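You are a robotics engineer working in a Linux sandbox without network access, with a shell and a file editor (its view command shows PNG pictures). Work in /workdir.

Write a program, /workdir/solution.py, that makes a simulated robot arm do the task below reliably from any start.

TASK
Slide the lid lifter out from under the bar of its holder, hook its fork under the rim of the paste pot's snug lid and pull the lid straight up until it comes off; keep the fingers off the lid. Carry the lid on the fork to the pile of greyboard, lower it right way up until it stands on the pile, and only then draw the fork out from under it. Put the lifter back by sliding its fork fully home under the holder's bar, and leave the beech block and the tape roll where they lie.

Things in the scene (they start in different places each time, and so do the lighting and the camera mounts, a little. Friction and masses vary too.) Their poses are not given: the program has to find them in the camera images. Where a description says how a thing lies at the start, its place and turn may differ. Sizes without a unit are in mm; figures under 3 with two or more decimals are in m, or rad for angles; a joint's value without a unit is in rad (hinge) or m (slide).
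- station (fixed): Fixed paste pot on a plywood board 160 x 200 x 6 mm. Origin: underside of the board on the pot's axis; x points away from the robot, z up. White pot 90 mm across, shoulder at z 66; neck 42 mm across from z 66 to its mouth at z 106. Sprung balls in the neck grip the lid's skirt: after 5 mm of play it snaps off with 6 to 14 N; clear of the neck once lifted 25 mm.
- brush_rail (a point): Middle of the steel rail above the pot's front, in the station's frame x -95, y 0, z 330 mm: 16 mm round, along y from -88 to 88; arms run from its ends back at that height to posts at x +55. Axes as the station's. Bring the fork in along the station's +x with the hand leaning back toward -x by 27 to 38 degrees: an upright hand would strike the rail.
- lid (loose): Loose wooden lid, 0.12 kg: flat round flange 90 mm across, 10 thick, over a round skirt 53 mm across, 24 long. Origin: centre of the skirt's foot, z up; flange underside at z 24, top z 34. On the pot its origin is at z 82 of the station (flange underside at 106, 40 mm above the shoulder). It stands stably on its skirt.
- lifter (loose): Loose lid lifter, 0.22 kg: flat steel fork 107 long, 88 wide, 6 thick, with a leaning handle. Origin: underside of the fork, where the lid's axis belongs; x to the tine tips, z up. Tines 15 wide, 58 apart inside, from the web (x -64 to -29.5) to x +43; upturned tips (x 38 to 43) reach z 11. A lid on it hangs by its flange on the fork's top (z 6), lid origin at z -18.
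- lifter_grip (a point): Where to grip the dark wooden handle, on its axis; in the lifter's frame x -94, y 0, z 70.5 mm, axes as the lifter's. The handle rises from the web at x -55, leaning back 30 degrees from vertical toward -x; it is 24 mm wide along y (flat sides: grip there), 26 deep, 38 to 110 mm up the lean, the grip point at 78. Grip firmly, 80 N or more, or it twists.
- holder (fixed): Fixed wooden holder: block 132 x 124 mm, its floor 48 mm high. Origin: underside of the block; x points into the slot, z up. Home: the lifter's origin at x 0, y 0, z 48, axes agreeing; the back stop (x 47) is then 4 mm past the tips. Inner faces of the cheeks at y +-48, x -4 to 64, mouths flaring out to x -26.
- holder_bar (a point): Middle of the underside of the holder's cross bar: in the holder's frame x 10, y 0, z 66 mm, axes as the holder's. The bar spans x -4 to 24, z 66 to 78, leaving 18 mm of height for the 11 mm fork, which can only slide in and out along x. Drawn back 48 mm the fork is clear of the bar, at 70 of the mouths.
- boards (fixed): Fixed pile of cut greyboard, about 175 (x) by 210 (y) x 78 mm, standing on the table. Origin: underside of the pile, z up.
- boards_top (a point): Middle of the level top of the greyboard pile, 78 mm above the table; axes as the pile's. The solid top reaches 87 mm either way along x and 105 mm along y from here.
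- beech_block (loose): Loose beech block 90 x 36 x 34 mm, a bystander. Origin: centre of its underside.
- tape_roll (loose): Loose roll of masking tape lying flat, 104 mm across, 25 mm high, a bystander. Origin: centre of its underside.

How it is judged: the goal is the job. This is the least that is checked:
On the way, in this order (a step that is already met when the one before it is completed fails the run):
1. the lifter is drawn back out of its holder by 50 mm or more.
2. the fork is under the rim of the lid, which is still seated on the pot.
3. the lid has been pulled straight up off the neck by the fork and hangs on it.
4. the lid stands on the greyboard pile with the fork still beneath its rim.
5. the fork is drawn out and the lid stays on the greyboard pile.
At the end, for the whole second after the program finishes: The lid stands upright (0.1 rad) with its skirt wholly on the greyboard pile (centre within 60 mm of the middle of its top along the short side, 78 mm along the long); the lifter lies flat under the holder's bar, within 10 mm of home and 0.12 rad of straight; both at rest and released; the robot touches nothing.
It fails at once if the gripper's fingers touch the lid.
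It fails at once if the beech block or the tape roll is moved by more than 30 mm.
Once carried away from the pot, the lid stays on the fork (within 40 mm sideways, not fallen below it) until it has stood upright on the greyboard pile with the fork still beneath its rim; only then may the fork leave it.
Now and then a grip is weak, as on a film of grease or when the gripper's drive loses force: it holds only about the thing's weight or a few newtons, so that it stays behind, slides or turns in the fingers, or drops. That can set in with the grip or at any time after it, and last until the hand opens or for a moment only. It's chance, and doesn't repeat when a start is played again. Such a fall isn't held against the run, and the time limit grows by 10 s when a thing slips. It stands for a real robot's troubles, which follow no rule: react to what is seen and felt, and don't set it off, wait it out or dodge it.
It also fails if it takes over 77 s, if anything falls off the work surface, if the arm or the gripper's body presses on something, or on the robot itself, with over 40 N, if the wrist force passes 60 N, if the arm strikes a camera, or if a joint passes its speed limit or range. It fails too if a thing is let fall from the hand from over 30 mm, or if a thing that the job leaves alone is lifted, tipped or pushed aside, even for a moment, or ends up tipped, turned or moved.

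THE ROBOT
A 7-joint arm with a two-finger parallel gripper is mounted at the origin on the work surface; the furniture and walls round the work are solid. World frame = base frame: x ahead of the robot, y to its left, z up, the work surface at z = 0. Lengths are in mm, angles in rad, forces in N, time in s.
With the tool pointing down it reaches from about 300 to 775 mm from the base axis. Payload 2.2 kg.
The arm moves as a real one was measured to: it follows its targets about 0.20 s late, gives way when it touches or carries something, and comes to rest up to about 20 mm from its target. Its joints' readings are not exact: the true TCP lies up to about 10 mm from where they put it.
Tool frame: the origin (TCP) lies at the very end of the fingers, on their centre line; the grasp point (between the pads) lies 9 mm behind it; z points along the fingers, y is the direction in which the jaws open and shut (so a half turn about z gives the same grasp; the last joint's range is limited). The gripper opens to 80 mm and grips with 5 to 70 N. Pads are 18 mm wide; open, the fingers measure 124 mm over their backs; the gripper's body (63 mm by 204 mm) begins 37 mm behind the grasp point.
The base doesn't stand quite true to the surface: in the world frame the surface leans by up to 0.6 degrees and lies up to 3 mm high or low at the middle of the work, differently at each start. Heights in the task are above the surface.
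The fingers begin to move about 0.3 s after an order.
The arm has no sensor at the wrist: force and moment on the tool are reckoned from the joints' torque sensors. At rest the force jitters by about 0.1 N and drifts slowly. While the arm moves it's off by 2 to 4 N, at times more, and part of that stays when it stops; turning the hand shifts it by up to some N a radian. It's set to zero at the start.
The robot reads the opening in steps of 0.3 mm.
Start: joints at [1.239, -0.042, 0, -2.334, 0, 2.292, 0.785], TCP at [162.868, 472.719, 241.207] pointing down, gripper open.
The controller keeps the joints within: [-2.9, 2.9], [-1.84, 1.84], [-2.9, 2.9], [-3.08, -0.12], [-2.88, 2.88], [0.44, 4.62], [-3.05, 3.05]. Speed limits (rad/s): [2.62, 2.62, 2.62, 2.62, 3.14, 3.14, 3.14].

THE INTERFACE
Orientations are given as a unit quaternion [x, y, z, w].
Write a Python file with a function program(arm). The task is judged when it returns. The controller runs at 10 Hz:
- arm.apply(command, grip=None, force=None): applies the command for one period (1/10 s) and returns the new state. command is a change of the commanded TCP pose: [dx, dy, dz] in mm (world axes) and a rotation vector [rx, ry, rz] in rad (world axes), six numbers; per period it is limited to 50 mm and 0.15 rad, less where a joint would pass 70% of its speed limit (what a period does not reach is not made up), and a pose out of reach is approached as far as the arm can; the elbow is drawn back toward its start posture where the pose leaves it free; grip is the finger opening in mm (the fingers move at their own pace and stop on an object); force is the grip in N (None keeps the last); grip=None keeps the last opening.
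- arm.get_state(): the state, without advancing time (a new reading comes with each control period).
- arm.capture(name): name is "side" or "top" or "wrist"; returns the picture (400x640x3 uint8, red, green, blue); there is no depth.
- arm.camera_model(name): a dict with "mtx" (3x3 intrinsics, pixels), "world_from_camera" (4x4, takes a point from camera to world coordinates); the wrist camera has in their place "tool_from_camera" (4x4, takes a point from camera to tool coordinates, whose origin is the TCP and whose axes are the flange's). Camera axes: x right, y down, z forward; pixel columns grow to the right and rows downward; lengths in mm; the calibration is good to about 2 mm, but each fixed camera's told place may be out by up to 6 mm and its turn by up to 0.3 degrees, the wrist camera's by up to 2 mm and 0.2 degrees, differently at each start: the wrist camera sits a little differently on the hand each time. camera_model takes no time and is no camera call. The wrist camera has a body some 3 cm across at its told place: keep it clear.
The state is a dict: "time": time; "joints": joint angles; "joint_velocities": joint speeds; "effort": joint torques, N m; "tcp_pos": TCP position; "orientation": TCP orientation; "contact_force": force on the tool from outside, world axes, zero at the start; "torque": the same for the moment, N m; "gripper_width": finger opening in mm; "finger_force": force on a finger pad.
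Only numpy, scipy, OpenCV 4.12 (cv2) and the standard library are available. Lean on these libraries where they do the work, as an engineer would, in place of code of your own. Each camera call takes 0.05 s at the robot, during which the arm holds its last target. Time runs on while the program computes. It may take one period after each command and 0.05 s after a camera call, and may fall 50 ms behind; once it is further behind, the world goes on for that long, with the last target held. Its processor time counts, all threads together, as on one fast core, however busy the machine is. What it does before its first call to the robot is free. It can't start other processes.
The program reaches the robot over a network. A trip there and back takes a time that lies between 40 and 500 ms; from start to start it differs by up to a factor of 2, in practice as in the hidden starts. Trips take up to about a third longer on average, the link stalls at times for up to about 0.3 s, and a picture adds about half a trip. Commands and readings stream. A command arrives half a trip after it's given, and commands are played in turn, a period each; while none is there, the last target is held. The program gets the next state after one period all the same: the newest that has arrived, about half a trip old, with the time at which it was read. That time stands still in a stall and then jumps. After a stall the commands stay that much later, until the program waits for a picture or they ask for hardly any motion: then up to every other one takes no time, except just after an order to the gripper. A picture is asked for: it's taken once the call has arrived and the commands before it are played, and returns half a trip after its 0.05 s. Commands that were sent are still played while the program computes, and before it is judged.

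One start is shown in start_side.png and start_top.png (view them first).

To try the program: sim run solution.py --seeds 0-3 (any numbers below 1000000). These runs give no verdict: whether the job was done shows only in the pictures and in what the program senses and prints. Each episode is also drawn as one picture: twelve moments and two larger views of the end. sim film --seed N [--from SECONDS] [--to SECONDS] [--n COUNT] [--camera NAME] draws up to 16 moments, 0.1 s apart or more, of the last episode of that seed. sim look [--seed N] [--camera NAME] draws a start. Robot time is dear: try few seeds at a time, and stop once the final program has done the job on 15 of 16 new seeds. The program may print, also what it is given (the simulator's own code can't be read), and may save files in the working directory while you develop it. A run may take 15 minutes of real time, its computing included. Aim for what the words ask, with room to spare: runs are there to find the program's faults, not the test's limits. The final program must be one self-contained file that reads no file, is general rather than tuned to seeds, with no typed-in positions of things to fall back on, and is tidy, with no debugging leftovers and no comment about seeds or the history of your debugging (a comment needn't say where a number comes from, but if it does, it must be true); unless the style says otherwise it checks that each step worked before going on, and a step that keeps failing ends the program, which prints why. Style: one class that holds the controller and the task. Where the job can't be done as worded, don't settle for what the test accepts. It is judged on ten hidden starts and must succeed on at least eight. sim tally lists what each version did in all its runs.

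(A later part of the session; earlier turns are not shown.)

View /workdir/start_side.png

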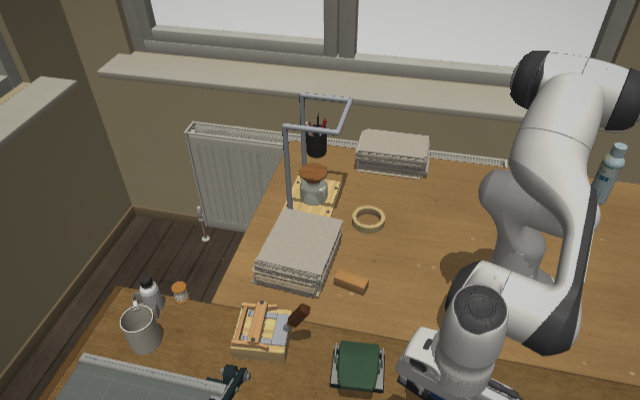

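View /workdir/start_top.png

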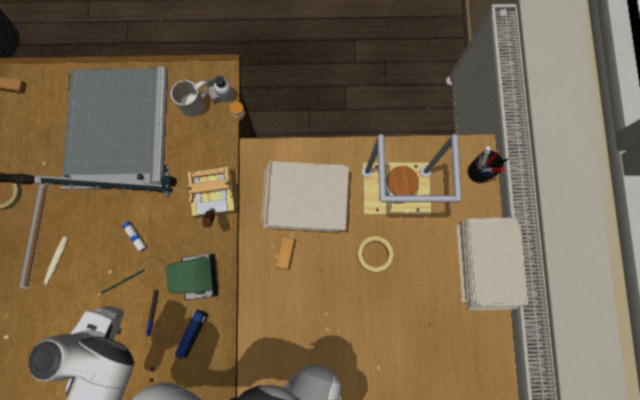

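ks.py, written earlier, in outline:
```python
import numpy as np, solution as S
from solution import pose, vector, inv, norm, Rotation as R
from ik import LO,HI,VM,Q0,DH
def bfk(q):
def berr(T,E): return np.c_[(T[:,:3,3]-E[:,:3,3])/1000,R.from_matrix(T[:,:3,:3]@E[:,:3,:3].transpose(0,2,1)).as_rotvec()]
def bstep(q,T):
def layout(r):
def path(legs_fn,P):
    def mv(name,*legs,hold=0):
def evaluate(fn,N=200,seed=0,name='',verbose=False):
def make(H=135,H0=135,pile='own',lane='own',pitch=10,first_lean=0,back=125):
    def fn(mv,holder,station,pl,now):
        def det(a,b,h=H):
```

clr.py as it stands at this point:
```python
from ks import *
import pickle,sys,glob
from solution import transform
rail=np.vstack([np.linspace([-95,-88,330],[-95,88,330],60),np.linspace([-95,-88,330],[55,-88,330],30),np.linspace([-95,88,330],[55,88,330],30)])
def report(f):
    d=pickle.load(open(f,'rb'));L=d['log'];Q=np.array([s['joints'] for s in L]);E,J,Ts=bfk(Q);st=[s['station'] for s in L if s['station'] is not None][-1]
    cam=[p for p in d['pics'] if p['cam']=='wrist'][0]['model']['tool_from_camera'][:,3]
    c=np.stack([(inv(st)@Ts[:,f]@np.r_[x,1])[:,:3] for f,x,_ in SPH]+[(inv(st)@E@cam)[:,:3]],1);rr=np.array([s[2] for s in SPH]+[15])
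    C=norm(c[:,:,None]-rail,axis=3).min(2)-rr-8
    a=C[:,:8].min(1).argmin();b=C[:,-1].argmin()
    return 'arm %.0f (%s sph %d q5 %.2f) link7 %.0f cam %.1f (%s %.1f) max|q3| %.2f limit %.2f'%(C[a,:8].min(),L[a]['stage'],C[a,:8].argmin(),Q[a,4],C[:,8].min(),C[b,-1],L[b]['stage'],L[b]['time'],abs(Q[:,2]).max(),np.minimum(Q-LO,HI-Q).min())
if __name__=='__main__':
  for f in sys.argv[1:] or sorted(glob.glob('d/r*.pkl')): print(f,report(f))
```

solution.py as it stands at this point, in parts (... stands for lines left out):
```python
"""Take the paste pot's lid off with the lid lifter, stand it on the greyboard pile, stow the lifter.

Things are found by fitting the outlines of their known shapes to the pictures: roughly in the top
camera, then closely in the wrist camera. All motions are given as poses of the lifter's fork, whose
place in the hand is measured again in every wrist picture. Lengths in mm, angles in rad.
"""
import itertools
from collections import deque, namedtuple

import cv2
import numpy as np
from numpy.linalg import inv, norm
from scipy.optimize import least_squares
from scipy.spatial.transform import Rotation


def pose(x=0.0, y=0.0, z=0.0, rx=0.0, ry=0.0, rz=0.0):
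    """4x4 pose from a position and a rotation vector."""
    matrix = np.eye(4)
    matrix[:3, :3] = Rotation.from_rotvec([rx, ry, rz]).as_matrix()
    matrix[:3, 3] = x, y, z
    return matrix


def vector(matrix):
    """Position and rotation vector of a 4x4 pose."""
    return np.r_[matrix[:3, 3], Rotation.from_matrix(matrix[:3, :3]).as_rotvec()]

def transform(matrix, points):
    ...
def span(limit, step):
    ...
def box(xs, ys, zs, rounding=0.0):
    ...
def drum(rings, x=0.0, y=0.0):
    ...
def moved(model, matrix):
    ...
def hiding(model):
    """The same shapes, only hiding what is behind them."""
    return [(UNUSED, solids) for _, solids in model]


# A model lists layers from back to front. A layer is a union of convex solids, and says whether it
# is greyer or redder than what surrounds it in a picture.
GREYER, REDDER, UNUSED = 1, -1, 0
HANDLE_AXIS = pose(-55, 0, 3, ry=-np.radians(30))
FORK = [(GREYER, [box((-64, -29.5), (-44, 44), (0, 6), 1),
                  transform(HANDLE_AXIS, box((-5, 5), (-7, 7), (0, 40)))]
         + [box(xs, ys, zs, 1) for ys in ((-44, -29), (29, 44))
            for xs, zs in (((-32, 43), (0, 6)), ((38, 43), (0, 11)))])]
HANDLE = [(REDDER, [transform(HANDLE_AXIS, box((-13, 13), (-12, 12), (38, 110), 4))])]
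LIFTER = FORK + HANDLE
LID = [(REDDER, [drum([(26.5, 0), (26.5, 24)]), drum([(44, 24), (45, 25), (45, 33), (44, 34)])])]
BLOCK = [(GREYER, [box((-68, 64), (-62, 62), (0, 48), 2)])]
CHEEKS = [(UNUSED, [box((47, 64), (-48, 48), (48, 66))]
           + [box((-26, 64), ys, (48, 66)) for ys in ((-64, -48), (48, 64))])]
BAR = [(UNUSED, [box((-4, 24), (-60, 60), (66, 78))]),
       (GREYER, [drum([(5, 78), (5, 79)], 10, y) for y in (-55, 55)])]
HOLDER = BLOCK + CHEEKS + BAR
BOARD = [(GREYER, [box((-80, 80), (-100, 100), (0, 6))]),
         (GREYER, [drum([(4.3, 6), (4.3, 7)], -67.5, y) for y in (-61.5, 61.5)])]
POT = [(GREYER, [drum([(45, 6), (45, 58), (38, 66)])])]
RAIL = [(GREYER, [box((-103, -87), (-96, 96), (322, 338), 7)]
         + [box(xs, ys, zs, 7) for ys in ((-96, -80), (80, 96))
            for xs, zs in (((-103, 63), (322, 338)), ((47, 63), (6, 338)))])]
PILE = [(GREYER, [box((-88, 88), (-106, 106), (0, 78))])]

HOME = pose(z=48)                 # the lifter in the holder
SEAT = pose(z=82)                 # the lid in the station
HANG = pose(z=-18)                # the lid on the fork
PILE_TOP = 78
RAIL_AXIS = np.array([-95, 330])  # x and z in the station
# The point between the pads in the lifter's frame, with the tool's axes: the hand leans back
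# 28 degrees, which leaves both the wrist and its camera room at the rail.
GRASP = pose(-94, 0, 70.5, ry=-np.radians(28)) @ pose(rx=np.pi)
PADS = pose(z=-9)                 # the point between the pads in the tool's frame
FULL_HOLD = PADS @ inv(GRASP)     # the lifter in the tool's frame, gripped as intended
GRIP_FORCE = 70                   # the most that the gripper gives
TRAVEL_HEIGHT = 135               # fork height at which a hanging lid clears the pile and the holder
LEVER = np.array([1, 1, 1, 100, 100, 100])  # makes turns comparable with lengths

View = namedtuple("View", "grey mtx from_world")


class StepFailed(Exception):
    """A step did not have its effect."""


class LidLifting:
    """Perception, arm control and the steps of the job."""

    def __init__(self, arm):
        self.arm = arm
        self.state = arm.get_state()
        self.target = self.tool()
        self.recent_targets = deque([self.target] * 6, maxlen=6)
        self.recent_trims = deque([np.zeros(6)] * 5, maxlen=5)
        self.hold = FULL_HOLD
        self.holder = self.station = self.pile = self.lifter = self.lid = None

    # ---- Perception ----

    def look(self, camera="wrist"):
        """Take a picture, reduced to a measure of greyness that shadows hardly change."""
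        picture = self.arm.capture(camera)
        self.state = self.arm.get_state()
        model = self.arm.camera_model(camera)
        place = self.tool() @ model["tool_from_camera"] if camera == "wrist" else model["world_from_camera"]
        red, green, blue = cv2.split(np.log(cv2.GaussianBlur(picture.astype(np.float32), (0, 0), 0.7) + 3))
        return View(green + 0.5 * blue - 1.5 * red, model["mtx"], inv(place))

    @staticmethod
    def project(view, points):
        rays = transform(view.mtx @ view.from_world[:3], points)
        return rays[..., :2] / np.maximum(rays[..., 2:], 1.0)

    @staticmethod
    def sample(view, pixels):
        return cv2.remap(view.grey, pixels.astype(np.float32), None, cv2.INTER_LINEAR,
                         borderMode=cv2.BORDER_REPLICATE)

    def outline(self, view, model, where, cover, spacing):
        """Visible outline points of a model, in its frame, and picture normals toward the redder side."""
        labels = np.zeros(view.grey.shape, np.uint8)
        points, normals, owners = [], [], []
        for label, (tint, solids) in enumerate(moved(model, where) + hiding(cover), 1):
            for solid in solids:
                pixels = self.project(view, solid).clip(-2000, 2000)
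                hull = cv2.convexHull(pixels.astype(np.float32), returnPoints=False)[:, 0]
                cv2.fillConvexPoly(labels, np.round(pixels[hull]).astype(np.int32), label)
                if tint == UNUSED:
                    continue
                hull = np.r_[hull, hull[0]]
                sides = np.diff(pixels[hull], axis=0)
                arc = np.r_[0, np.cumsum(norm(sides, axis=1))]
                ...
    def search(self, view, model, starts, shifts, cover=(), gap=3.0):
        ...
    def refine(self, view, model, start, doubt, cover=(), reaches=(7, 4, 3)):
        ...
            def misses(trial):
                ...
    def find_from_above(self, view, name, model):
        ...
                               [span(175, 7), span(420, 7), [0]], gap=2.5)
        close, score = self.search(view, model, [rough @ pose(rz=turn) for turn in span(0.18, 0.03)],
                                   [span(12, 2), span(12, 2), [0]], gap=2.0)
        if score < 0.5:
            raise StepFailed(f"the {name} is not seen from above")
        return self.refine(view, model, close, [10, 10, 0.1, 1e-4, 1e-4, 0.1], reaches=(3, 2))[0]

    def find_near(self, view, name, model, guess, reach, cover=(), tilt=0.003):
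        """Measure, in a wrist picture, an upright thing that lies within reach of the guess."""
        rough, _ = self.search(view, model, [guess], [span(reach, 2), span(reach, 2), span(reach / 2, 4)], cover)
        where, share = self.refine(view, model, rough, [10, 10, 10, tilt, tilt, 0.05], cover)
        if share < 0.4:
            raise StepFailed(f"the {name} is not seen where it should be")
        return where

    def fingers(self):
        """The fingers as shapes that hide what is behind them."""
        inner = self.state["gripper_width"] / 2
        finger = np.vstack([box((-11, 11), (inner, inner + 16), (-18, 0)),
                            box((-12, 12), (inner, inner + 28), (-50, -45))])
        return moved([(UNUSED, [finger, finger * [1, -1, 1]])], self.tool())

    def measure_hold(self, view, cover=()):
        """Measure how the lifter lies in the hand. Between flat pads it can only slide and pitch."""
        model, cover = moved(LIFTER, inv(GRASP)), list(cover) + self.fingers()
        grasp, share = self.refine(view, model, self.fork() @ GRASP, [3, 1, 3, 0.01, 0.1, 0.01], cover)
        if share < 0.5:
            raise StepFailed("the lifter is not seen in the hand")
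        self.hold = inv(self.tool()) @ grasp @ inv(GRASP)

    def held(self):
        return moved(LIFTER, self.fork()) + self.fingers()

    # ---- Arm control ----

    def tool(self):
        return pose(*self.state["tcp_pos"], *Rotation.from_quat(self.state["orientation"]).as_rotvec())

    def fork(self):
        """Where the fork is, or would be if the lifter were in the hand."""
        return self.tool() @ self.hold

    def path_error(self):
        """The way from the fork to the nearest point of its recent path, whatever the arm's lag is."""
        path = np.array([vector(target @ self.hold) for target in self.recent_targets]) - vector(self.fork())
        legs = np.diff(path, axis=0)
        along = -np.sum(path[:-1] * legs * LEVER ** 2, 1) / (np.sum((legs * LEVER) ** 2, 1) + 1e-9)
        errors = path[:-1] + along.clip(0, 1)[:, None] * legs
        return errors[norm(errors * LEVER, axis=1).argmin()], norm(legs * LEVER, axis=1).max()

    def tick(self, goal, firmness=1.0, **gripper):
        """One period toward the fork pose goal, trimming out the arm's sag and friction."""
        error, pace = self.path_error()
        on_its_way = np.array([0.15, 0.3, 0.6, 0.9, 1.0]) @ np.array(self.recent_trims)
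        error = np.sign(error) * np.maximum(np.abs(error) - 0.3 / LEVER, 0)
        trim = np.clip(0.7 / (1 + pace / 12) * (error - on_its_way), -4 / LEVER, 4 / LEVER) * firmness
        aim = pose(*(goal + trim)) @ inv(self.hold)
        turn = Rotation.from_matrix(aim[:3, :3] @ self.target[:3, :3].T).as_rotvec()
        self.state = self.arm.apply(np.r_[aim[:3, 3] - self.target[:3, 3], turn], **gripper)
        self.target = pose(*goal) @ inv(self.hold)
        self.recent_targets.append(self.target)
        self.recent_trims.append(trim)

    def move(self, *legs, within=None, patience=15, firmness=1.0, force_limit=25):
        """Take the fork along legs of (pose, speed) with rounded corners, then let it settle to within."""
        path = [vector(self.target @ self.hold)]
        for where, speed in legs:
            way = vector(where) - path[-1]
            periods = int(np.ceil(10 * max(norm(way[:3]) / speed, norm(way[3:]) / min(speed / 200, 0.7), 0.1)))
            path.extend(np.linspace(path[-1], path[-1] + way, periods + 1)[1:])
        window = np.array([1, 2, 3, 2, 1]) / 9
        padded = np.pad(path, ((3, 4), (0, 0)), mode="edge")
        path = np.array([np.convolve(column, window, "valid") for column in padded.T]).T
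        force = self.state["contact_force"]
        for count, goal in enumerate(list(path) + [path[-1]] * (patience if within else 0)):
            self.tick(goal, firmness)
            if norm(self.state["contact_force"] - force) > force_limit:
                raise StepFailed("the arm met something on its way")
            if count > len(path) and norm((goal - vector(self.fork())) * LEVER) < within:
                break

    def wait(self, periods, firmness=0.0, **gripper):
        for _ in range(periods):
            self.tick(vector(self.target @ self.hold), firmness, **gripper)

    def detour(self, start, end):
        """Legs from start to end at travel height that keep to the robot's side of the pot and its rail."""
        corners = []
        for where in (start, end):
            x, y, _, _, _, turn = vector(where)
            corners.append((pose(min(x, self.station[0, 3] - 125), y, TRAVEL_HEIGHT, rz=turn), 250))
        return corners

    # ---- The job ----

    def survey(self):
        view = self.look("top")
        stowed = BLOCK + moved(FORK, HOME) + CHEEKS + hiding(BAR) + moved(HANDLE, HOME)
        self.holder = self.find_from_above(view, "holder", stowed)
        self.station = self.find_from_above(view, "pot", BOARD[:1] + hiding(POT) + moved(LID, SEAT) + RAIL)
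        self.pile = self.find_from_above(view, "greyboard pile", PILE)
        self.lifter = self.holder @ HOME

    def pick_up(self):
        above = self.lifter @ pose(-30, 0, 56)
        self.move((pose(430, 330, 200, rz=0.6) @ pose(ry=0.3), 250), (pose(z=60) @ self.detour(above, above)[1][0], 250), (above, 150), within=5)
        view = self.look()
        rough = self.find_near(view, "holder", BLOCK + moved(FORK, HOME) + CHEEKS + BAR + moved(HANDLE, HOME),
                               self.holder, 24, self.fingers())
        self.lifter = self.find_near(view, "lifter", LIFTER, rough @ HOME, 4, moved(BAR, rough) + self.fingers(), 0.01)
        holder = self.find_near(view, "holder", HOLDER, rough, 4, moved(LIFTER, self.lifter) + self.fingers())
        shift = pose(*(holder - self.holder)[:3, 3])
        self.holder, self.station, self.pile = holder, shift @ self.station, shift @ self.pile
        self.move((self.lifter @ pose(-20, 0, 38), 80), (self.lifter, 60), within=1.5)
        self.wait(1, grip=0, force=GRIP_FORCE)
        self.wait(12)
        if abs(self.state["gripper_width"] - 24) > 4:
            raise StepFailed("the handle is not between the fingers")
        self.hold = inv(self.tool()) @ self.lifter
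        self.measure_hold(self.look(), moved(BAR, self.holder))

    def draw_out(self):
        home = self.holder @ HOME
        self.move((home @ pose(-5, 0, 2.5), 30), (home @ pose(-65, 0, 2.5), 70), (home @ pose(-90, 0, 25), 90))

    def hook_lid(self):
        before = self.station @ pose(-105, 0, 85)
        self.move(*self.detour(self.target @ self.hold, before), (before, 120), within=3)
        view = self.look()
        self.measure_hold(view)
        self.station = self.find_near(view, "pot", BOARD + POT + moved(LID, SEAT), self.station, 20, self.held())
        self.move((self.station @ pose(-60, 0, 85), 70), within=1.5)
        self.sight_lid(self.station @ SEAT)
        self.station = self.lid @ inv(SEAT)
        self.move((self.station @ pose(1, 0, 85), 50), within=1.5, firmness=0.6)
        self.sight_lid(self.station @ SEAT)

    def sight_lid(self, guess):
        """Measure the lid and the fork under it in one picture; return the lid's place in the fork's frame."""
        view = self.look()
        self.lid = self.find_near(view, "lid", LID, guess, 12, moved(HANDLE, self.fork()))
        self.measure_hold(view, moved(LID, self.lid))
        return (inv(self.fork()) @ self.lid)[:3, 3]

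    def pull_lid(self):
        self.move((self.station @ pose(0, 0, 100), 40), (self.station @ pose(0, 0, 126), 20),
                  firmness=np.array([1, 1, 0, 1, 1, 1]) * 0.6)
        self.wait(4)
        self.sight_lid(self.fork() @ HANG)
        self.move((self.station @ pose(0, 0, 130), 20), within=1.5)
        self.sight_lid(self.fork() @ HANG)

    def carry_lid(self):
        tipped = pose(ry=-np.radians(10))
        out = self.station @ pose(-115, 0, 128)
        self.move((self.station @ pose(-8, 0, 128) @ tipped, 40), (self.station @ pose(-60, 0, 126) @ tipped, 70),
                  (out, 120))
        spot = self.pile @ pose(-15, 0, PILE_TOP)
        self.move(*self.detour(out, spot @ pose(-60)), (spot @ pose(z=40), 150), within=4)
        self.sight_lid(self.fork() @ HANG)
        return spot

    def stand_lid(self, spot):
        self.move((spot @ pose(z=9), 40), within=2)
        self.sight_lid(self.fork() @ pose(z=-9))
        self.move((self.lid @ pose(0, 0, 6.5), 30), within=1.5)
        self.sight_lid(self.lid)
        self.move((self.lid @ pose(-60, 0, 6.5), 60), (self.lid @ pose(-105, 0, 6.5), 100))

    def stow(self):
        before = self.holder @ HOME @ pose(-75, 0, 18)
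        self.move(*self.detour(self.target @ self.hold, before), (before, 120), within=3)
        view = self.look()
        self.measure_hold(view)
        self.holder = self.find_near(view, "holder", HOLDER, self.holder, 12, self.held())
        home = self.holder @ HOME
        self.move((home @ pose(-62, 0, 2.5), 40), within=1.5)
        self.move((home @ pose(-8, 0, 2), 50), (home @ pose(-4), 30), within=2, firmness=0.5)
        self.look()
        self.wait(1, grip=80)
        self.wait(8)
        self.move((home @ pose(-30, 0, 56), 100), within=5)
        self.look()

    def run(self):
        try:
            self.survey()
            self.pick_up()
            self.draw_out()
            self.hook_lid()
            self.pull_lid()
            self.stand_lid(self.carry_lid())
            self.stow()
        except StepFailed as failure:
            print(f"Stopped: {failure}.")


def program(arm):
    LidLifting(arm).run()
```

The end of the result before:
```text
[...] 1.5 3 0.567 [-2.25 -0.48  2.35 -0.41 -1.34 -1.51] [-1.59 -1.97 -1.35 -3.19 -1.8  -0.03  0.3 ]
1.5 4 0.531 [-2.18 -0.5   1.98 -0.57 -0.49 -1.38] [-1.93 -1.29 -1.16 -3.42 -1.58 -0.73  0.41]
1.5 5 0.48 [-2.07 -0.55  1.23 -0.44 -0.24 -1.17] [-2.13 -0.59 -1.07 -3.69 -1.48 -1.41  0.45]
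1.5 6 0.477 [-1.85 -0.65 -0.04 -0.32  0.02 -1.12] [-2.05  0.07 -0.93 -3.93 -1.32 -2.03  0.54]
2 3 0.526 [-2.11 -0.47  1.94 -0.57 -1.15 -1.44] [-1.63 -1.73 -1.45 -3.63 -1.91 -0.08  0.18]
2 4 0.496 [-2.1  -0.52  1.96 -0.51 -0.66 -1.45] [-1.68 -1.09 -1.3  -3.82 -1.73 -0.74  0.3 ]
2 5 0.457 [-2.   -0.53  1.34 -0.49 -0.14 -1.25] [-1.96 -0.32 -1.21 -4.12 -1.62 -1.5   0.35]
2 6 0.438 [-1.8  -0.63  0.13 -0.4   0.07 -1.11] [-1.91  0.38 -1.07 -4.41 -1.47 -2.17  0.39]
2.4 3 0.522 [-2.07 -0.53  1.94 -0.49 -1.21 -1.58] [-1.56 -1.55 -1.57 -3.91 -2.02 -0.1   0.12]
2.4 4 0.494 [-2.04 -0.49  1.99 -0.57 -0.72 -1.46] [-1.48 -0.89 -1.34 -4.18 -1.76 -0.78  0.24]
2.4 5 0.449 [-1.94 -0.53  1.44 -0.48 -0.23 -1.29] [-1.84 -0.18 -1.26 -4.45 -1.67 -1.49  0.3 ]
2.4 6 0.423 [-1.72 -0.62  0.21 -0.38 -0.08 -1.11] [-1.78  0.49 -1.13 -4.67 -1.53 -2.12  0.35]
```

```bash
cd /workdir; cp solution.py v1.py; python3 - <<'E'
s=open('solution.py').read()
head=s[:s.index("HOME = pose(z=48)")]
head=head.replace('''Things are found by fitting the outlines of their known shapes to the pictures: roughly in the top
camera, then closely in the wrist camera. All motions are given as poses of the lifter's fork, whose
place in the hand is measured again in every wrist picture. Lengths in mm, angles in rad.''','''Things are found by fitting the outlines of their known shapes to the pictures: roughly in the top
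camera, then closely in the wrist camera. Motions are given as poses of the lifter's fork, whose place
in the hand is measured again in each wrist picture; a lifter that has slipped is set down on the pile
and gripped anew. With the hand leaning back the arm works near a singularity, where the way taken
decides the posture it arrives in, so each transfer is first rehearsed on a model of the arm to keep
the wrist off the rail. Lengths in mm, angles in rad.''')
head=head.replace('''def pose(x=0.0, y=0.0, z=0.0, rx=0.0, ry=0.0, rz=0.0):
    """4x4 pose from a position and a rotation vector."""
    matrix = np.eye(4)
    matrix[:3, :3] = Rotation.from_rotvec([rx, ry, rz]).as_matrix()
    matrix[:3, 3] = x, y, z
    return matrix
''','''def poses(vectors):
    """4x4 poses from rows of position and rotation vector."""
    matrices = np.tile(np.eye(4), (len(vectors), 1, 1))
    matrices[:, :3, :3] = Rotation.from_rotvec(vectors[:, 3:]).as_matrix()
    matrices[:, :3, 3] = vectors[:, :3]
    return matrices


def pose(x=0.0, y=0.0, z=0.0, rx=0.0, ry=0.0, rz=0.0):
    return poses(np.array([[x, y, z, rx, ry, rz]], float))[0]
''')
head=head.replace("(38, 110), 4))","(38, 110), 5))").replace("drum([(44, 24), (45, 25), (45, 33), (44, 34)])","drum([(42, 24), (44.8, 26.5), (44.8, 31), (42, 34)])")
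head=head.replace("box((-68, 64), (-62, 62)","box((-66, 66), (-62, 62)").replace("(-55, 55)","(-54.5, 54.5)").replace("box((-80, 80), (-100","box((-75, 85), (-100").replace("-67.5, y","-62, y")
vis=s[s.index("    # ---- Perception ----"):s.index("    def find_near(")]
vis=vis.replace('''        red, green, blue = cv2.split(np.log(cv2.GaussianBlur(picture.astype(np.float32), (0, 0), 0.7) + 3))
        return View(green + 0.5 * blue - 1.5 * red, model["mtx"], inv(place))''','''        red, green, blue = cv2.split(np.log(picture.astype(np.float32) + 6))
        return View(cv2.GaussianBlur(green + 0.5 * blue - 1.5 * red, (0, 0), 0.7), model["mtx"], inv(place))''')
consts='''HOME = pose(z=48)                 # the lifter in the holder
SEAT = pose(z=82)                 # the lid in the station
HANG = pose(z=-18)                # the lid on the fork
PILE_TOP = 78
# The point between the pads in the lifter's frame, with the tool's axes. The hand leans back
# 28 degrees, which leaves both the wrist and its camera room at the rail.
GRASP = pose(-94, 0, 70.5, ry=-np.radians(28)) @ pose(rx=np.pi)
PADS = pose(z=-9)                 # the point between the pads in the tool's frame
FULL_HOLD = PADS @ inv(GRASP)     # the lifter in the tool's frame, gripped as intended
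OVER_HANDLE = pose(-30, 0, 56)    # backs the open hand off the handle
GRIP_FORCE = 70                   # the most that the gripper gives
TRAVEL_HEIGHT = 135               # fork height at which a hanging lid clears the pile and the holder
HOOK_HEIGHT = 85                  # fork height in the station at which the tines straddle the skirt
CLEAR_HEIGHT = 130                # and at which the skirt is clear of the neck
SLACK_HEIGHT = 6.5                # fork height at which it touches neither a standing lid nor the pile
LEVER = np.array([1, 1, 1, 100, 100, 100])  # makes turns comparable with lengths

# The arm: modified Denavit-Hartenberg rows (a, d, alpha), and what its controller keeps to.
LINKS = [pose(a, rx=alpha * np.pi / 2) @ pose(z=d) for a, d, alpha in
         ((0, 333, 0), (0, 0, -1), (0, 316, 1), (82.5, 0, 1), (-82.5, 384, -1), (0, 0, 1), (88, 0, 1))]
LAST_LINK_TO_TOOL = pose(z=219.6, rz=-np.pi / 4)
JOINT_RANGE = np.array([[-2.9, -1.84, -2.9, -3.08, -2.88, 0.44, -3.05], [2.9, 1.84, 2.9, -0.12, 2.88, 4.62, 3.05]])
JOINT_STEP = 0.07 * np.array([2.62, 2.62, 2.62, 2.62, 3.14, 3.14, 3.14])
POSTURE_PULL = 0.055 * np.array([0, 1, 1, 1, 1, 1, 0])  # per period, toward the start posture
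# Balls (link, x, y, z, radius) that cover the forearm and wrist, and the hand with its camera.
WRIST_BALLS = np.array([(4, 0, 60, -130, 40), (4, 0, 85, -65, 42), (4, 0, 85, 0, 50), (4, 0, 45, 0, 54),
                        (5, 0, 0, 5, 52), (5, 88, 35, 0, 47), (5, 88, -10, 0, 47)])
HAND_BALLS = np.array([(6, 0, 0, 80, 45), (6, 52, 52, 135, 40), (6, -52, -52, 135, 40), (6, 40, -60, 128, 20)])
CAMERA_RADIUS = 15

View = namedtuple("View", "grey mtx from_world")


class StepFailed(Exception):
    """A step did not have its effect."""


class Slipped(StepFailed):
    """The lifter has moved in the fingers or left them."""


class LidLifting:
    """Perception, arm control and the steps of the job."""

    def __init__(self, arm):
        self.arm = arm
        self.state = arm.get_state()
        self.start_joints = np.array(self.state["joints"])
        self.target = self.tool()
        self.recent_targets = deque([self.target] * 6, maxlen=6)
        self.recent_trims = deque([np.zeros(6)] * 5, maxlen=5)
        self.random = np.random.default_rng(0)
        self.holder = self.station = self.pile = self.lid = None
        self.lifter = None      # where the lifter lies while it is not gripped
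        self.hold = FULL_HOLD   # the lifter in the tool's frame
        self.gripping = False
        self.slipped = False
        self.lid_on = "pot"     # then "fork", then "pile"
        self.way_out = []       # legs that lead from the present place of work into the open
        self.done = False

'''
body='''    def find_near(self, view, name, model, guess, reach, cover=(), tilt=0.003):
        """Measure, in a wrist picture, a thing that lies within reach of the guess."""
        cover = list(cover) + self.fingers()
        rough, _ = self.search(view, model, [guess], [span(reach, 2), span(reach, 2), span(reach * 0.7, 3)], cover)
        where, share = self.refine(view, model, rough, [10, 10, 10, tilt, tilt, 0.05], cover)
        if share < 0.4:
            raise StepFailed(f"the {name} is not seen where it should be")
        return where

    def fingers(self):
        """The fingers as shapes that hide what is behind them."""
        inner = self.state["gripper_width"] / 2
        finger = np.vstack([box((-11, 11), (inner, inner + 16), (-18, 0)),
                            box((-12, 12), (inner, inner + 28), (-50, -45))])
        return moved([(UNUSED, [finger, finger * [1, -1, 1]])], self.tool())

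    def find_in_hand(self, view, cover=(), load=()):
        """The gripped lifter's pose, with a load hanging on it. Between flat pads it can only slide and pitch."""
        model, cover = moved(FORK + list(load) + HANDLE, inv(GRASP)), list(cover) + self.fingers()
        doubt = [3, 1, 3, 0.01, 0.1, 0.01]
        grasp, share = self.refine(view, model, self.fork() @ GRASP, doubt, cover)
        if share < 0.7:
            starts = [self.fork() @ GRASP @ pose(ry=-droop) for droop in np.arange(-0.3, 1.3, 0.03)]
            rough, _ = self.search(view, model, starts, [span(14, 2), [0], np.arange(-9, 40, 3)], cover)
            other, other_share = self.refine(view, model, rough, doubt, cover)
            if other_share > share:
                grasp, share = other, other_share
        if share < 0.4:
            raise Slipped("the lifter is not seen in the hand")
        return grasp @ inv(GRASP)

    def check_hold(self, view, cover=(), load=()):
        """Measure how the lifter lies in the hand, and make sure that it can be worked with so."""
        hold = inv(self.tool()) @ self.find_in_hand(view, cover, load)
        slip = vector(inv(PADS) @ hold @ GRASP)
        if norm(slip[:3]) > 12 or norm(slip[3:]) > 0.1:
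            raise Slipped("the lifter has moved in the fingers")
        self.hold = hold

    def sight_lid(self, guess):
        """Measure the lid and the fork in one picture; return the lid's place in the fork's frame."""
        view = self.look()
        try:
            self.lid = self.find_near(view, "lid", LID, guess, 16, moved(HANDLE, self.fork()))
        except StepFailed:
            self.check_hold(view, load=moved(LID, HANG) if self.lid_on == "fork" else ())
            raise
        self.check_hold(view, moved(LID, self.lid))
        return (inv(self.fork()) @ self.lid)[:3, 3]

    # ---- Arm control ----

    def tool(self):
        return pose(*self.state["tcp_pos"], *Rotation.from_quat(self.state["orientation"]).as_rotvec())

    def fork(self):
        """Where the fork is, or would be if the lifter were in the hand."""
        return self.tool() @ self.hold

    def path_error(self):
        """The way from the fork to the nearest point of its recent path, whatever the arm's lag is."""
        path = np.array([vector(target @ self.hold) for target in self.recent_targets]) - vector(self.fork())
        legs = np.diff(path, axis=0)
        along = -np.sum(path[:-1] * legs * LEVER ** 2, 1) / (np.sum((legs * LEVER) ** 2, 1) + 1e-9)
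        errors = path[:-1] + along.clip(0, 1)[:, None] * legs
        return errors[norm(errors * LEVER, axis=1).argmin()]

    def tick(self, goal, firmness=1.0, **gripper):
        """One period toward the fork's goal, trimming out the arm's sag and friction as firmly as asked."""
        error = self.path_error()
        error = np.sign(error) * np.maximum(np.abs(error) - 0.3 / LEVER, 0)
        on_its_way = np.array([0.2, 0.4, 0.7, 1.0, 1.0]) @ np.array(self.recent_trims)
        pace = norm((goal - vector(self.target @ self.hold)) * LEVER)
        trim = np.clip(0.6 / (1 + pace / 12) * (error - on_its_way), -5 / LEVER, 5 / LEVER) * firmness
        aim = pose(*(goal + trim)) @ inv(self.hold)
        turn = Rotation.from_matrix(aim[:3, :3] @ self.target[:3, :3].T).as_rotvec()
        self.state = self.arm.apply(np.r_[aim[:3, 3] - self.target[:3, 3], turn], **gripper)
        self.target = pose(*goal) @ inv(self.hold)
        self.recent_targets.append(self.target)
        self.recent_trims.append(trim)
        if self.gripping and self.state["gripper_width"] < 15:
            self.gripping = False
            self.lifter = None
            raise Slipped("the lifter has left the fingers")

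    @staticmethod
    def path(start, legs):
        """Goals, one a period, along legs of (pose, speed), with corners, start and stop rounded off."""
        goals = [vector(start)]
        for where, speed in legs:
            way = vector(where) - goals[-1]
            periods = int(np.ceil(10 * max(norm(way[:3]) / speed, norm(way[3:]) / min(speed / 200, 0.7), 0.1)))
            goals.extend(np.linspace(goals[-1], goals[-1] + way, periods + 1)[1:])
        padded = np.pad(goals, ((3, 4), (0, 0)), mode="edge")
        return np.array([np.convolve(column, np.array([1, 2, 3, 2, 1]) / 9, "valid") for column in padded.T]).T

    def move(self, *legs, within=None, firmness=1.0, force_limit=22):
        """Take the fork along legs, waiting whenever it strays; then give it a while to settle to within."""
        force = self.state["contact_force"]

        def advance(goal):
            self.tick(goal, firmness)
            if norm(self.state["contact_force"] - force) > force_limit:
                raise StepFailed("the arm met something on its way")

        waits = 30
        for goal in self.path(self.target @ self.hold, legs):
            advance(goal)
            while norm(self.path_error() * LEVER * firmness) > 20:
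                waits -= 1
                if not waits:
                    raise StepFailed("the arm does not follow its path")
                advance(goal)
        for _ in range(14 if within else 0):
            advance(goal)
            if norm((goal - vector(self.fork())) * LEVER * np.sign(firmness)) < within:
                break

    def wait(self, periods, **gripper):
        for _ in range(periods):
            self.tick(vector(self.target @ self.hold), 0.0, **gripper)

    def release(self):
        self.gripping = self.slipped = False
        self.wait(9, grip=80)

    # ---- Choosing a way that keeps the wrist off the rail ----

    @staticmethod
    def link_frames(joints):
        """The seven link frames for each row of joint angles."""
        turns = np.tile(np.eye(4), (*joints.shape, 1, 1))
        turns[..., 0, 0] = turns[..., 1, 1] = np.cos(joints)
        turns[..., 1, 0] = np.sin(joints)
        turns[..., 0, 1] = -turns[..., 1, 0]
        return np.stack(list(itertools.accumulate((LINKS @ turns).swapaxes(0, 1), np.matmul)), 1)

    def rail_gap(self, points):
        """Distance from points to the surface of the rail and its arms."""
        x, y, z = np.moveaxis(transform(inv(self.station), points), -1, 0)
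        front = np.hypot(x + 95, np.maximum(np.abs(y) - 88, 0))
        arms = np.hypot(x - x.clip(-95, 55), np.abs(y) - 88)
        return np.hypot(np.minimum(front, arms), z - 330) - 8

    def ball_gap(self, frames, balls):
        centres = frames[:, balls[:, 0], :3] @ np.c_[balls[:, 1:4], np.ones(len(balls))][..., None]
        return (self.rail_gap(centres[..., 0]) - balls[:, 4]).min(1)

    def rehearse(self, routes, work):
        """Play each route, and the work after it, on a model of the controller; return a cost for each.

        Each is played twice, with a little difference, and the worse of the two counts.
        """
        transfer = np.repeat([len(route) for route in routes], 2)
        length = transfer.max() + len(work)
        goals = np.array([np.pad(np.vstack([route, work]), ((0, length - len(route) - len(work)), (0, 0)), "edge")
                          for route in routes]).repeat(2, axis=0)
        side = np.tile([-1, 1], len(routes))[:, None]
        goals[..., 5] += 0.02 * side
        tools = (poses(goals.reshape(-1, 6)) @ inv(self.hold)).reshape(-1, length, 4, 4)
        joints = np.tile(self.state["joints"], (len(tools), 1))
        frames = self.link_frames(joints)
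        worst, effort = np.zeros(len(tools)), 0.2 * transfer
        for period in range(length):
            tool, goal = frames[:, 6] @ LAST_LINK_TO_TOOL, tools[:, period]
            axes = frames[..., :3, 2]
            levers = np.cross(axes, tool[:, None, :3, 3] - frames[..., :3, 3]) / 1000
            jacobian = np.concatenate([levers, axes], 2).swapaxes(1, 2)
            turn = goal[:, :3, :3] @ tool[:, :3, :3].swapaxes(1, 2)
            way = np.c_[(goal - tool)[:, :3, 3] / 1000, (turn - turn.swapaxes(1, 2))[:, [2, 0, 1], [1, 2, 0]] / 2]
            pull = (self.start_joints - joints) * POSTURE_PULL * (1 + 0.15 * side)
            damped = jacobian @ jacobian.swapaxes(1, 2) + 2.5e-5 * np.eye(6)
            step = pull + (jacobian.swapaxes(1, 2)
                           @ np.linalg.solve(damped, way[..., None] - jacobian @ pull[..., None]))[..., 0]
            haste = np.abs(step / JOINT_STEP).max(1)
            joints = (joints + step / np.maximum(haste, 1)[:, None]).clip(*JOINT_RANGE)
            frames = self.link_frames(joints)
            working, running = period >= transfer, period < transfer + len(work)
            to_limit = np.minimum(joints - JOINT_RANGE[0], JOINT_RANGE[1] - joints).min(1)
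            danger = (2 * np.maximum(35 - self.ball_gap(frames, WRIST_BALLS), 0)
                      + 3 * np.maximum(20 - self.ball_gap(frames, HAND_BALLS), 0) * ~working
                      + 200 * np.maximum(0.15 - to_limit, 0))
            worst = np.maximum(worst, danger * running)
            effort += running * np.minimum(haste, 1.5) ** 2 * np.where(working, 2.0, 0.5) * (period > 2)
        return worst.reshape(-1, 2).max(1), effort.reshape(-1, 2).max(1)

    def detour(self, ends, scatter):
        """Legs between two poses on the robot's side of the pot, varied at random by the share scatter."""
        most_tilt = 0.1 if self.lid_on == "fork" else 0.3
        legs = []
        for where in ends:
            x, y, z, _, _, turn = vector(where)
            back, aside, up, tilt, twist = scatter * self.random.uniform([0, -80, 0, 0, -0.45],
                                                                         [50, 80, 100, most_tilt, 0.45])
            x = max(min(x, self.station[0, 3] - 125) - back, 400)
            legs.append((pose(x, y + aside, max(z, TRAVEL_HEIGHT) + up, rz=turn + twist) @ pose(ry=tilt), 250))
        return legs

    def leave(self):
        if self.way_out:
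            self.move(*self.way_out)
            self.way_out = []

    def travel(self, arrival, work):
        """Bring the fork to arrival in a posture that suits the work there, a list of (pose, seconds)."""
        self.leave()
        stops = [vector(arrival)] + [vector(where) for where, _ in work]
        work = np.vstack([np.linspace(a, b, int(10 * seconds)) for a, b, (_, seconds) in zip(stops, stops[1:], work)])
        work = np.pad(work, ((5, 0), (0, 0)), "edge")
        for _ in range(3):
            start = self.target @ self.hold
            choices = [self.detour((start, arrival), scatter) + [(arrival, 170)]
                       for scatter in np.linspace(0, 2, 48).clip(0, 1)]
            danger, effort = self.rehearse([self.path(start, legs) for legs in choices], work)
            self.move(*choices[np.argmin(danger + effort)], within=6)
            if self.rehearse([work[:1]], work)[0][0] < 50:
                return
        raise StepFailed("no posture was found that keeps the wrist off the rail")

    # ---- The job ----

    def survey(self):
        """Find the holder, the station and the pile."""
        view = self.look("top")
        stowed = BLOCK + moved(FORK, HOME) + CHEEKS + hiding(BAR) + moved(HANDLE, HOME)
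        self.holder = self.find_from_above(view, "holder", stowed)
        self.station = self.find_from_above(view, "pot", BOARD[:1] + hiding(POT) + moved(LID, SEAT) + RAIL)
        self.pile = self.find_from_above(view, "greyboard pile", PILE)
        self.lifter, self.lid = self.holder @ HOME, self.station @ SEAT

    def in_holder(self, lifter):
        return norm((inv(self.holder @ HOME) @ lifter)[:3, 3] / [70, 20, 15]) < 1

    def pile_spots(self):
        """Places on the pile for the lid and for a parked lifter; the lid's is the further from the rail."""
        away = np.sign(self.pile[1, 3] - self.station[1, 3])
        return self.pile @ pose(0, 42 * away, PILE_TOP), self.pile @ pose(10, -55 * away, PILE_TOP)

    def sight_lifter(self):
        """Measure the lifter lying below the open hand, and the holder if it is in it."""
        view = self.look()
        cover = moved(LID, self.lid) if self.lid_on == "fork" else []
        if self.in_holder(self.lifter):
            holder = self.find_near(view, "holder", HOLDER, self.holder, 24, moved(LIFTER, self.lifter))
            shift = pose(*(holder - self.holder)[:3, 3])
            self.lifter, self.holder, cover = shift @ self.lifter, holder, moved(BAR, holder)
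            if self.lid_on == "pot":
                self.station, self.pile = shift @ self.station, shift @ self.pile
        self.lifter = self.find_near(view, "lifter", LIFTER, self.lifter, 24, cover, tilt=0.01)
        if self.in_holder(self.lifter):
            self.holder = self.find_near(view, "holder", HOLDER, self.holder, 4, moved(LIFTER, self.lifter))
        return cover

    def pick_up(self):
        """Grip the lifter's handle, wherever the lifter lies."""
        self.hold = FULL_HOLD
        if norm(vector(inv(self.fork()) @ self.lifter @ OVER_HANDLE) * LEVER) > 50:
            self.travel(self.lifter @ OVER_HANDLE, [(self.lifter, 2), (self.lifter, 2), (self.lifter @ pose(-80), 1.5)])
        cover = self.sight_lifter()
        self.way_out = [(self.lifter @ OVER_HANDLE, 80)]
        self.move((self.lifter @ pose(-20, 0, 38), 90), (self.lifter, 70), within=2)
        self.wait(11, grip=0, force=GRIP_FORCE)
        try:
            self.hold = inv(self.tool()) @ self.lifter
            self.check_hold(self.look(), cover)
            if abs(self.state["gripper_width"] - 24) > 4:
                raise StepFailed("the handle is not between the fingers")
        except StepFailed as failure:
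            self.release()
            self.leave()
            raise StepFailed(f"the grip failed: {failure}") from None
        self.gripping = True
        if self.in_holder(self.lifter):
            home = self.holder @ HOME
            self.way_out = [(self.lifter @ pose(-3, 0, 2), 30), (home @ pose(-70, 0, 2.5), 80),
                            (home @ pose(-85, 0, 20), 90), (home @ pose(-90, 0, 60), 150)]
        else:
            self.way_out = [(self.lifter @ pose(z=70), 100)]

    def hook_lid(self):
        """Slide the fork under the rim of the seated lid."""
        self.travel(self.station @ pose(-108, 0, 125),
                    [(self.station @ pose(x, 0, z), seconds) for x, z, seconds in
                     ((-100, HOOK_HEIGHT, 1), (0, HOOK_HEIGHT, 3.5), (0, CLEAR_HEIGHT, 4))])
        view = self.look()
        self.check_hold(view)
        self.station = self.find_near(view, "pot", BOARD + POT + moved(LID, SEAT), self.station, 20,
                                      moved(LIFTER, self.fork()))
        self.check_camera_room()
        self.way_out = [(self.station @ pose(-110, 0, HOOK_HEIGHT), 70), (self.station @ pose(-125, 0, 135), 120)]
        self.move((self.station @ pose(-100, 0, HOOK_HEIGHT), 90), (self.station @ pose(-58, 0, HOOK_HEIGHT), 70),
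                  within=2.5)
        self.sight_seated_lid()
        self.move((self.station @ pose(0.5, 0, HOOK_HEIGHT), 55), within=1.8, firmness=0.7)
        x, y, z = self.sight_seated_lid()
        if abs(x) > 5 or abs(y) > 5 or abs(z + 3) > 8:
            raise StepFailed("the fork is not under the lid's rim")

    def sight_seated_lid(self):
        """Measure the lid on the pot, and place the station by it."""
        place = self.sight_lid(self.station @ SEAT)
        self.station = pose(*(self.lid - self.station @ SEAT)[:3, 3]) @ self.station
        return place

    def check_camera_room(self):
        """Make sure that, with this grip, the wrist camera stays off the rail when the lid comes free."""
        camera = self.arm.camera_model("wrist")["tool_from_camera"]
        lifted = self.station @ pose(z=CLEAR_HEIGHT) @ inv(self.hold) @ camera
        if self.rail_gap(lifted[:3, 3]) < CAMERA_RADIUS + 4:
            raise Slipped("the grip would bring the wrist camera too near the rail")

    def pull_lid(self):
        """Pull the lid straight up until it snaps off and hangs on the fork, clear of the neck."""
        self.way_out.insert(0, (self.station @ pose(z=HOOK_HEIGHT), 40))
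        force = self.state["contact_force"]
        # The arm gives way until the lid snaps off and then springs up, so its height is not trimmed
        # here and the pull grows slowly.
        height, firmness = 118, np.array([0.4, 0.4, 0, 0.4, 0.4, 0.4])
        self.move((self.station @ pose(z=height), 35), firmness=firmness)
        while (inv(self.station) @ self.fork())[2, 3] < 116:
            if height > 160 or norm(self.state["contact_force"] - force) > 28:
                raise StepFailed("the lid does not come off")
            height += 1.2
            self.tick(vector(self.station @ pose(z=height)), firmness)
        self.sight_lid(self.fork() @ HANG)
        if (inv(self.station) @ self.lid)[2, 3] < 92:
            raise Slipped("the hand has risen without the lid")
        self.move((self.station @ pose(z=CLEAR_HEIGHT), 25), within=1.8)
        place = self.sight_lid(self.fork() @ HANG)
        if (inv(self.station) @ self.lid)[2, 3] < 107.5 or norm(place - HANG[:3, 3]) > 9:
            raise StepFailed("the lid does not hang on the fork, clear of the neck")
        self.lid_on = "fork"
        # Tipping the fork up a little takes the wrist camera under the rail.
        tipped = pose(ry=-np.radians(7))
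        self.way_out = [(self.station @ pose(-5, 0, CLEAR_HEIGHT - 1) @ tipped, 40),
                        (self.station @ pose(-55, 0, CLEAR_HEIGHT - 2) @ tipped, 70),
                        (self.station @ pose(-120, 0, CLEAR_HEIGHT), 120)]

    def take_lid(self):
        self.hook_lid()
        self.pull_lid()

    def stand_lid(self):
        """Stand the lid on the pile, then draw the fork out from under it."""
        spot = self.pile_spots()[0]
        if norm((inv(spot) @ self.fork())[:3, 3]) > 40:
            self.travel(spot @ pose(z=85), [(spot, 2), (spot, 2), (spot @ pose(-100), 1.5)])
            if norm(self.sight_lid(self.fork() @ HANG) - HANG[:3, 3]) > 12:
                raise StepFailed("the lid does not hang on the fork")
            self.move((spot @ pose(z=35), 110), (spot @ pose(z=12), 45), within=3, firmness=0.6)
        # The lid stands once it has stayed behind the sinking fork.
        for _ in range(4):
            place = self.sight_lid(self.fork() @ pose(z=-10))
            if norm((place - [0, 0, -SLACK_HEIGHT]) / [6, 2.5, 3]) < 1:
                break
            level = pose(*self.lid[:3, 3], rz=vector(self.fork())[5])
            self.move((level @ pose(z=SLACK_HEIGHT), 35), within=1.5, firmness=0.7)
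        else:
            raise StepFailed("the lid does not come to stand on the pile")
        self.lid_on = "pile"
        level = pose(*self.lid[:3, 3], rz=vector(self.fork())[5])
        self.way_out = [(level @ pose(-100, 0, SLACK_HEIGHT), 80), (level @ pose(-115, 0, 55), 130)]
        self.move((level @ pose(-60, 0, SLACK_HEIGHT), 60), within=5, firmness=0.7)
        if self.sight_lid(self.lid)[0] < 45 or norm((inv(level) @ self.lid)[:3, 3]) > 12:
            raise StepFailed("the lid did not stay where it was stood")

    def stow_lifter(self):
        """Slide the fork home under the holder's bar, let go and check how it lies."""
        if not self.in_holder(self.fork()):
            home = self.holder @ HOME
            self.travel(home @ pose(-80, 0, 75), [(home @ pose(-62), 2), (home, 2), (home, 2), (home @ OVER_HANDLE, 1.5)])
            view = self.look()
            self.check_hold(view)
            self.holder = self.find_near(view, "holder", HOLDER, self.holder, 14, moved(LIFTER, self.fork()))
            home = self.holder @ HOME
            self.way_out = [(home @ pose(-75, 0, 3), 60), (home @ pose(-85, 0, 75), 120)]
            self.move((home @ pose(-70, 0, 22), 110), (home @ pose(-62, 0, 3), 45), within=2)
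        home = self.holder @ HOME
        self.move((home @ pose(-10, 0, 2.5), 55), (home @ pose(z=0.5), 30), within=2.5, firmness=0.5)
        self.lifter = self.find_in_hand(self.look(), moved(BAR, self.holder))
        if not self.in_holder(self.lifter):
            raise Slipped("the fork has not gone into the holder")
        self.release()
        self.way_out = []
        self.move((self.target @ self.hold @ OVER_HANDLE, 110), within=8)
        self.sight_lifter()
        miss = vector(inv(self.holder @ HOME) @ self.lifter)
        if norm(miss[:3]) > 7 or norm(miss[3:]) > 0.08:
            raise StepFailed("the lifter is not fully home")
        self.done = True

    def park_lifter(self):
        """Set a lifter that has slipped down on the pile, to be gripped anew."""
        spot = self.pile_spots()[self.lid_on == "pile"]
        self.travel(spot @ pose(z=105), [(spot, 3), (spot @ OVER_HANDLE, 2), (spot, 4)])
        load = moved(LID, HANG) if self.lid_on == "fork" else ()
        lifter = self.find_in_hand(self.look(), load=load)
        droop = vector(inv(spot) @ lifter)[4]
        pads = inv(lifter) @ self.tool() @ PADS
        # With the tine tips on the pile, the hand sinks back round them until the fork lies flat.
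        arc = []
        for angle in np.linspace(droop, 0, 6):
            point = (spot @ pose(43, ry=angle) @ pose(-43) @ pads)[:3, 3]
            arc.append(pose(*(point - (spot @ inv(self.hold) @ PADS)[:3, 3])) @ spot)
        self.move((arc[0] @ pose(z=20), 90), (arc[0], 40), firmness=0.5)
        self.wait(1, force=12)
        self.move(*[(where, 60) for where in arc[1:]], firmness=0.0)
        self.wait(3)
        self.release()
        self.hold, self.lifter = FULL_HOLD, spot
        if self.lid_on == "fork":
            self.lid = spot
        self.move((spot @ OVER_HANDLE, 90), within=8)

    def find_dropped_lifter(self):
        """Look for a lifter that has left the fingers; it can be taken up again if it lies flat."""
        x, y, _, _, _, turn = vector(self.fork())
        self.release()
        self.leave()
        self.hold = FULL_HOLD
        self.move((pose(min(x, self.station[0, 3] - 125), y, 170, rz=turn), 150), within=8)
        view = self.look()
        model = FORK + (moved(LID, pose()) if self.lid_on == "fork" else []) + HANDLE
        starts = [pose(x, y, height, rz=turn + twist) for height in (0, 48, PILE_TOP) for twist in span(0.9, 0.12)]
        cover = moved(BAR, self.holder) + self.fingers()
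        rough, _ = self.search(view, model, starts, [span(140, 4), span(140, 4), [0]], cover, gap=4)
        self.lifter = self.find_near(view, "dropped lifter", model, rough, 12, cover)
        if self.lid_on == "fork":
            self.lid = self.lifter

    def next_step(self):
        if self.pile is None:
            return self.survey
        if not self.gripping:
            return self.find_dropped_lifter if self.lifter is None else self.pick_up
        if self.slipped:
            return self.park_lifter
        return {"pot": self.take_lid, "fork": self.stand_lid, "pile": self.stow_lifter}[self.lid_on]

    def run(self):
        failures = Counter()
        while not self.done:
            step = self.next_step()
            try:
                step()
            except StepFailed as failure:
                self.slipped |= isinstance(failure, Slipped)
                failures[step] += 1
                if failures[step] == 3:
                    print(f"Gave up at {step.__name__}: {failure}.")
                    return
                print(f"{step.__name__}: {failure}; trying again.")
        print("The lid stands on the pile and the lifter is home.")


def program(arm):
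    LidLifting(arm).run()
'''
open('solution.py','w').write((head+consts+vis+body).replace("import deque, namedtuple","import Counter, deque, namedtuple"))
E
cat > fake.py <<'E'
import sys,time,importlib
import numpy as np, ks
from ks import bfk,berr,LO,HI,VM,Q0,R,SPH,layout,norm,inv
S=importlib.import_module('solution');pose,vector=S.pose,S.vector
from clr import rail
CAM=np.eye(4);CAM[:3,3]=[70.9,-14.7,-92.1]
class Arm:
    def __init__(s,r):
        s.k=r.uniform(.048,.065);s.qc=Q0.copy();s.q=Q0.copy();s.pl=Q0.copy();s.hist=[Q0.copy()]*3;s.t=0;s.w=80;s.log=[];s.sag=r.normal(0,.004,7);s.o=None
    def get_state(s):
        E=bfk(s.q[None])[0][0];return dict(time=s.t,joints=s.q.copy(),tcp_pos=E[:3,3],orientation=R.from_matrix(E[:3,:3]).as_quat(),contact_force=np.zeros(3),gripper_width=s.w)
    def camera_model(s,n): return dict(tool_from_camera=CAM)
    def apply(s,c,grip=None,force=None):
        if grip is not None: s.w=max(grip,24)
        q=s.qc[None];E,J,_=bfk(q);T=E.copy();T[0,:3,3]+=c[:3];T[0,:3,:3]=R.from_rotvec(c[3:]).as_matrix()@E[0,:3,:3]
        n=np.linalg.svd(J)[2][:,-1];p=q+n*(n*(Q0-q)*[0,1,1,1,1,1,0]).sum(1)[:,None]*s.k
        for i in range(3):
            E,J,_=bfk(p);Jt=J.transpose(0,2,1);p=np.clip(p+(Jt@np.linalg.solve(J@Jt+1e-4*np.eye(6),berr(T,E)[...,None]))[...,0],LO,HI)
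        d=(p-q)[0];s.qc=s.qc+d/max(1,np.abs(d/VM).max());s.hist=s.hist[1:]+[s.qc]
        db=np.array([.007,.005,.007,.006,.012,.012,.015]);s.pl=np.clip(s.pl,s.hist[1]-db,s.hist[1]+db);s.q=s.q+.45*(s.pl+s.sag-s.q);s.t+=.1
        s.log.append((s.q.copy(),s.o.stage,norm(s.o.path_error()*S.LEVER)));return s.get_state()
class F(S.LidLifting):
    stage=''
    def look(s,c='wrist'): s.arm.t+=.3
    def survey(s): s.holder,s.station,s.pile=s.P;s.lifter,s.lid=s.holder@S.HOME,s.station@S.SEAT
    def find_near(s,v,name,m,g,*a,**k):
        if name=='lid' and s.lid_on=='fork':
            l=s.fork()@S.HANG;l[2,3]=max(l[2,3],78);return l
        return g
    def find_in_hand(s,*a,**k): return s.fork()
    def next_step(s): f=super().next_step();s.stage=s.big=f.__name__;return f
    def leave(s): s.stage='leave_'+s.big;super().leave();s.stage='travel_'+s.big
    def travel(s,*a): super().travel(*a);s.stage=s.big
    def rehearse(s,r,w): s.n+=len(r)>1;t=time.process_time();o=super().rehearse(r,w);s.ct+=time.process_time()-t;return o
def one(seed):
    import io,contextlib
    r=np.random.default_rng(seed);P=layout(r);a=Arm(r);o=F(a);a.o=o;o.P=P;o.n=0;o.ct=0;b=io.StringIO()
    with contextlib.redirect_stdout(b): o.run()
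    Q=np.array([l[0] for l in a.log]);E,J,Ts=bfk(Q);st=P[1]
    c=np.stack([(inv(st)@Ts[:,f]@np.r_[x,1])[:,:3] for f,x,_ in SPH]+[(inv(st)@E@CAM[:,3])[:,:3]],1);rr=np.array([s[2] for s in SPH]+[15])
    C=norm(c[:,:,None]-rail,axis=3).min(2)-rr-8;i=C[:,:8].min(1).argmin();er=np.array([l[2] for l in a.log]);tr=np.array([l[1].startswith('travel') for l in a.log])
    return dict(seed=seed,done=o.done,t=a.t,clr=C[i,:8].min(),at=a.log[i][1],cam=C[:,-1].min(),l7=C[:,8].min(),lim=np.minimum(Q-LO,HI-Q).min(),et=er[tr].max(),ew=er[~tr].max(),ewat=a.log[np.argmax(er*~tr)][1],n=o.n,ct=o.ct,q2=abs(Q[:,1]).max(),low=(c[:,:8,2]-rr[:8]).min(),msg=b.getvalue().split('\n')[:-2 if o.done else -1],P=[vector(p)[[0,1,5]].round(2).tolist() for p in P])
if __name__=='__main__':
    import multiprocessing as mp
    res=mp.Pool(4).map(one,range(int(sys.argv[1])),1)
    for k in 't clr cam l7 lim et ew n ct q2 low'.split(): print(k,np.percentile([r[k] for r in res],[0,3,10,50,90,97,100]))
    print('done',np.mean([r['done'] for r in res]))
    for r in res:
        if r['clr']<8 or r['msg'] or r['cam']<3 or r['n']>4: print(r['seed'],'t %.0f clr %.0f cam %.0f n %d'%(r['t'],r['clr'],r['cam'],r['n']),r['at'],r['P'],r['msg'])
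    from collections import Counter;print(Counter(r['ewat'] for r in res if r['ew']>15))
E
export OMP_NUM_THREADS=1 OPENBLAS_NUM_THREADS=1; time python3 fake.py 120
```

```text
multiprocessing.pool.RemoteTraceback: 
"""
Traceback (most recent call last):
  File "/workdir/fake.py", line 42, in one
    return dict(seed=seed,done=o.done,t=a.t,clr=C[i,:8].min(),at=a.log[i][1],cam=C[:,-1].min(),l7=C[:,8].min(),lim=np.minimum(Q-LO,HI-Q).min(),et=er[tr].max(),ew=er[~tr].max(),ewat=a.log[np.argmax(er*~tr)][1],n=o.n,ct=o.ct,q2=abs(Q[:,1]).max(),low=(c[:,:8,2]-rr[:8]).min(),msg=b.getvalue().split('\n')[:-2 if o.done else -1],P=[vector(p)[[0,1,5]].round(2).tolist() for p in P])
                                                                                                                                                                  ~~~~~~~~~~~^^
ValueError: zero-size array to reduction operation maximum which has no identity
"""

The above exception was the direct cause of the following exception:

Traceback (most recent call last):
  File "/workdir/fake.py", line 45, in <module>
    res=mp.Pool(4).map(one,range(int(sys.argv[1])),1)
ValueError: zero-size array to reduction operation maximum which has no identity

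real	1m22.402s
user	5m10.220s
sys	0m7.949s
```

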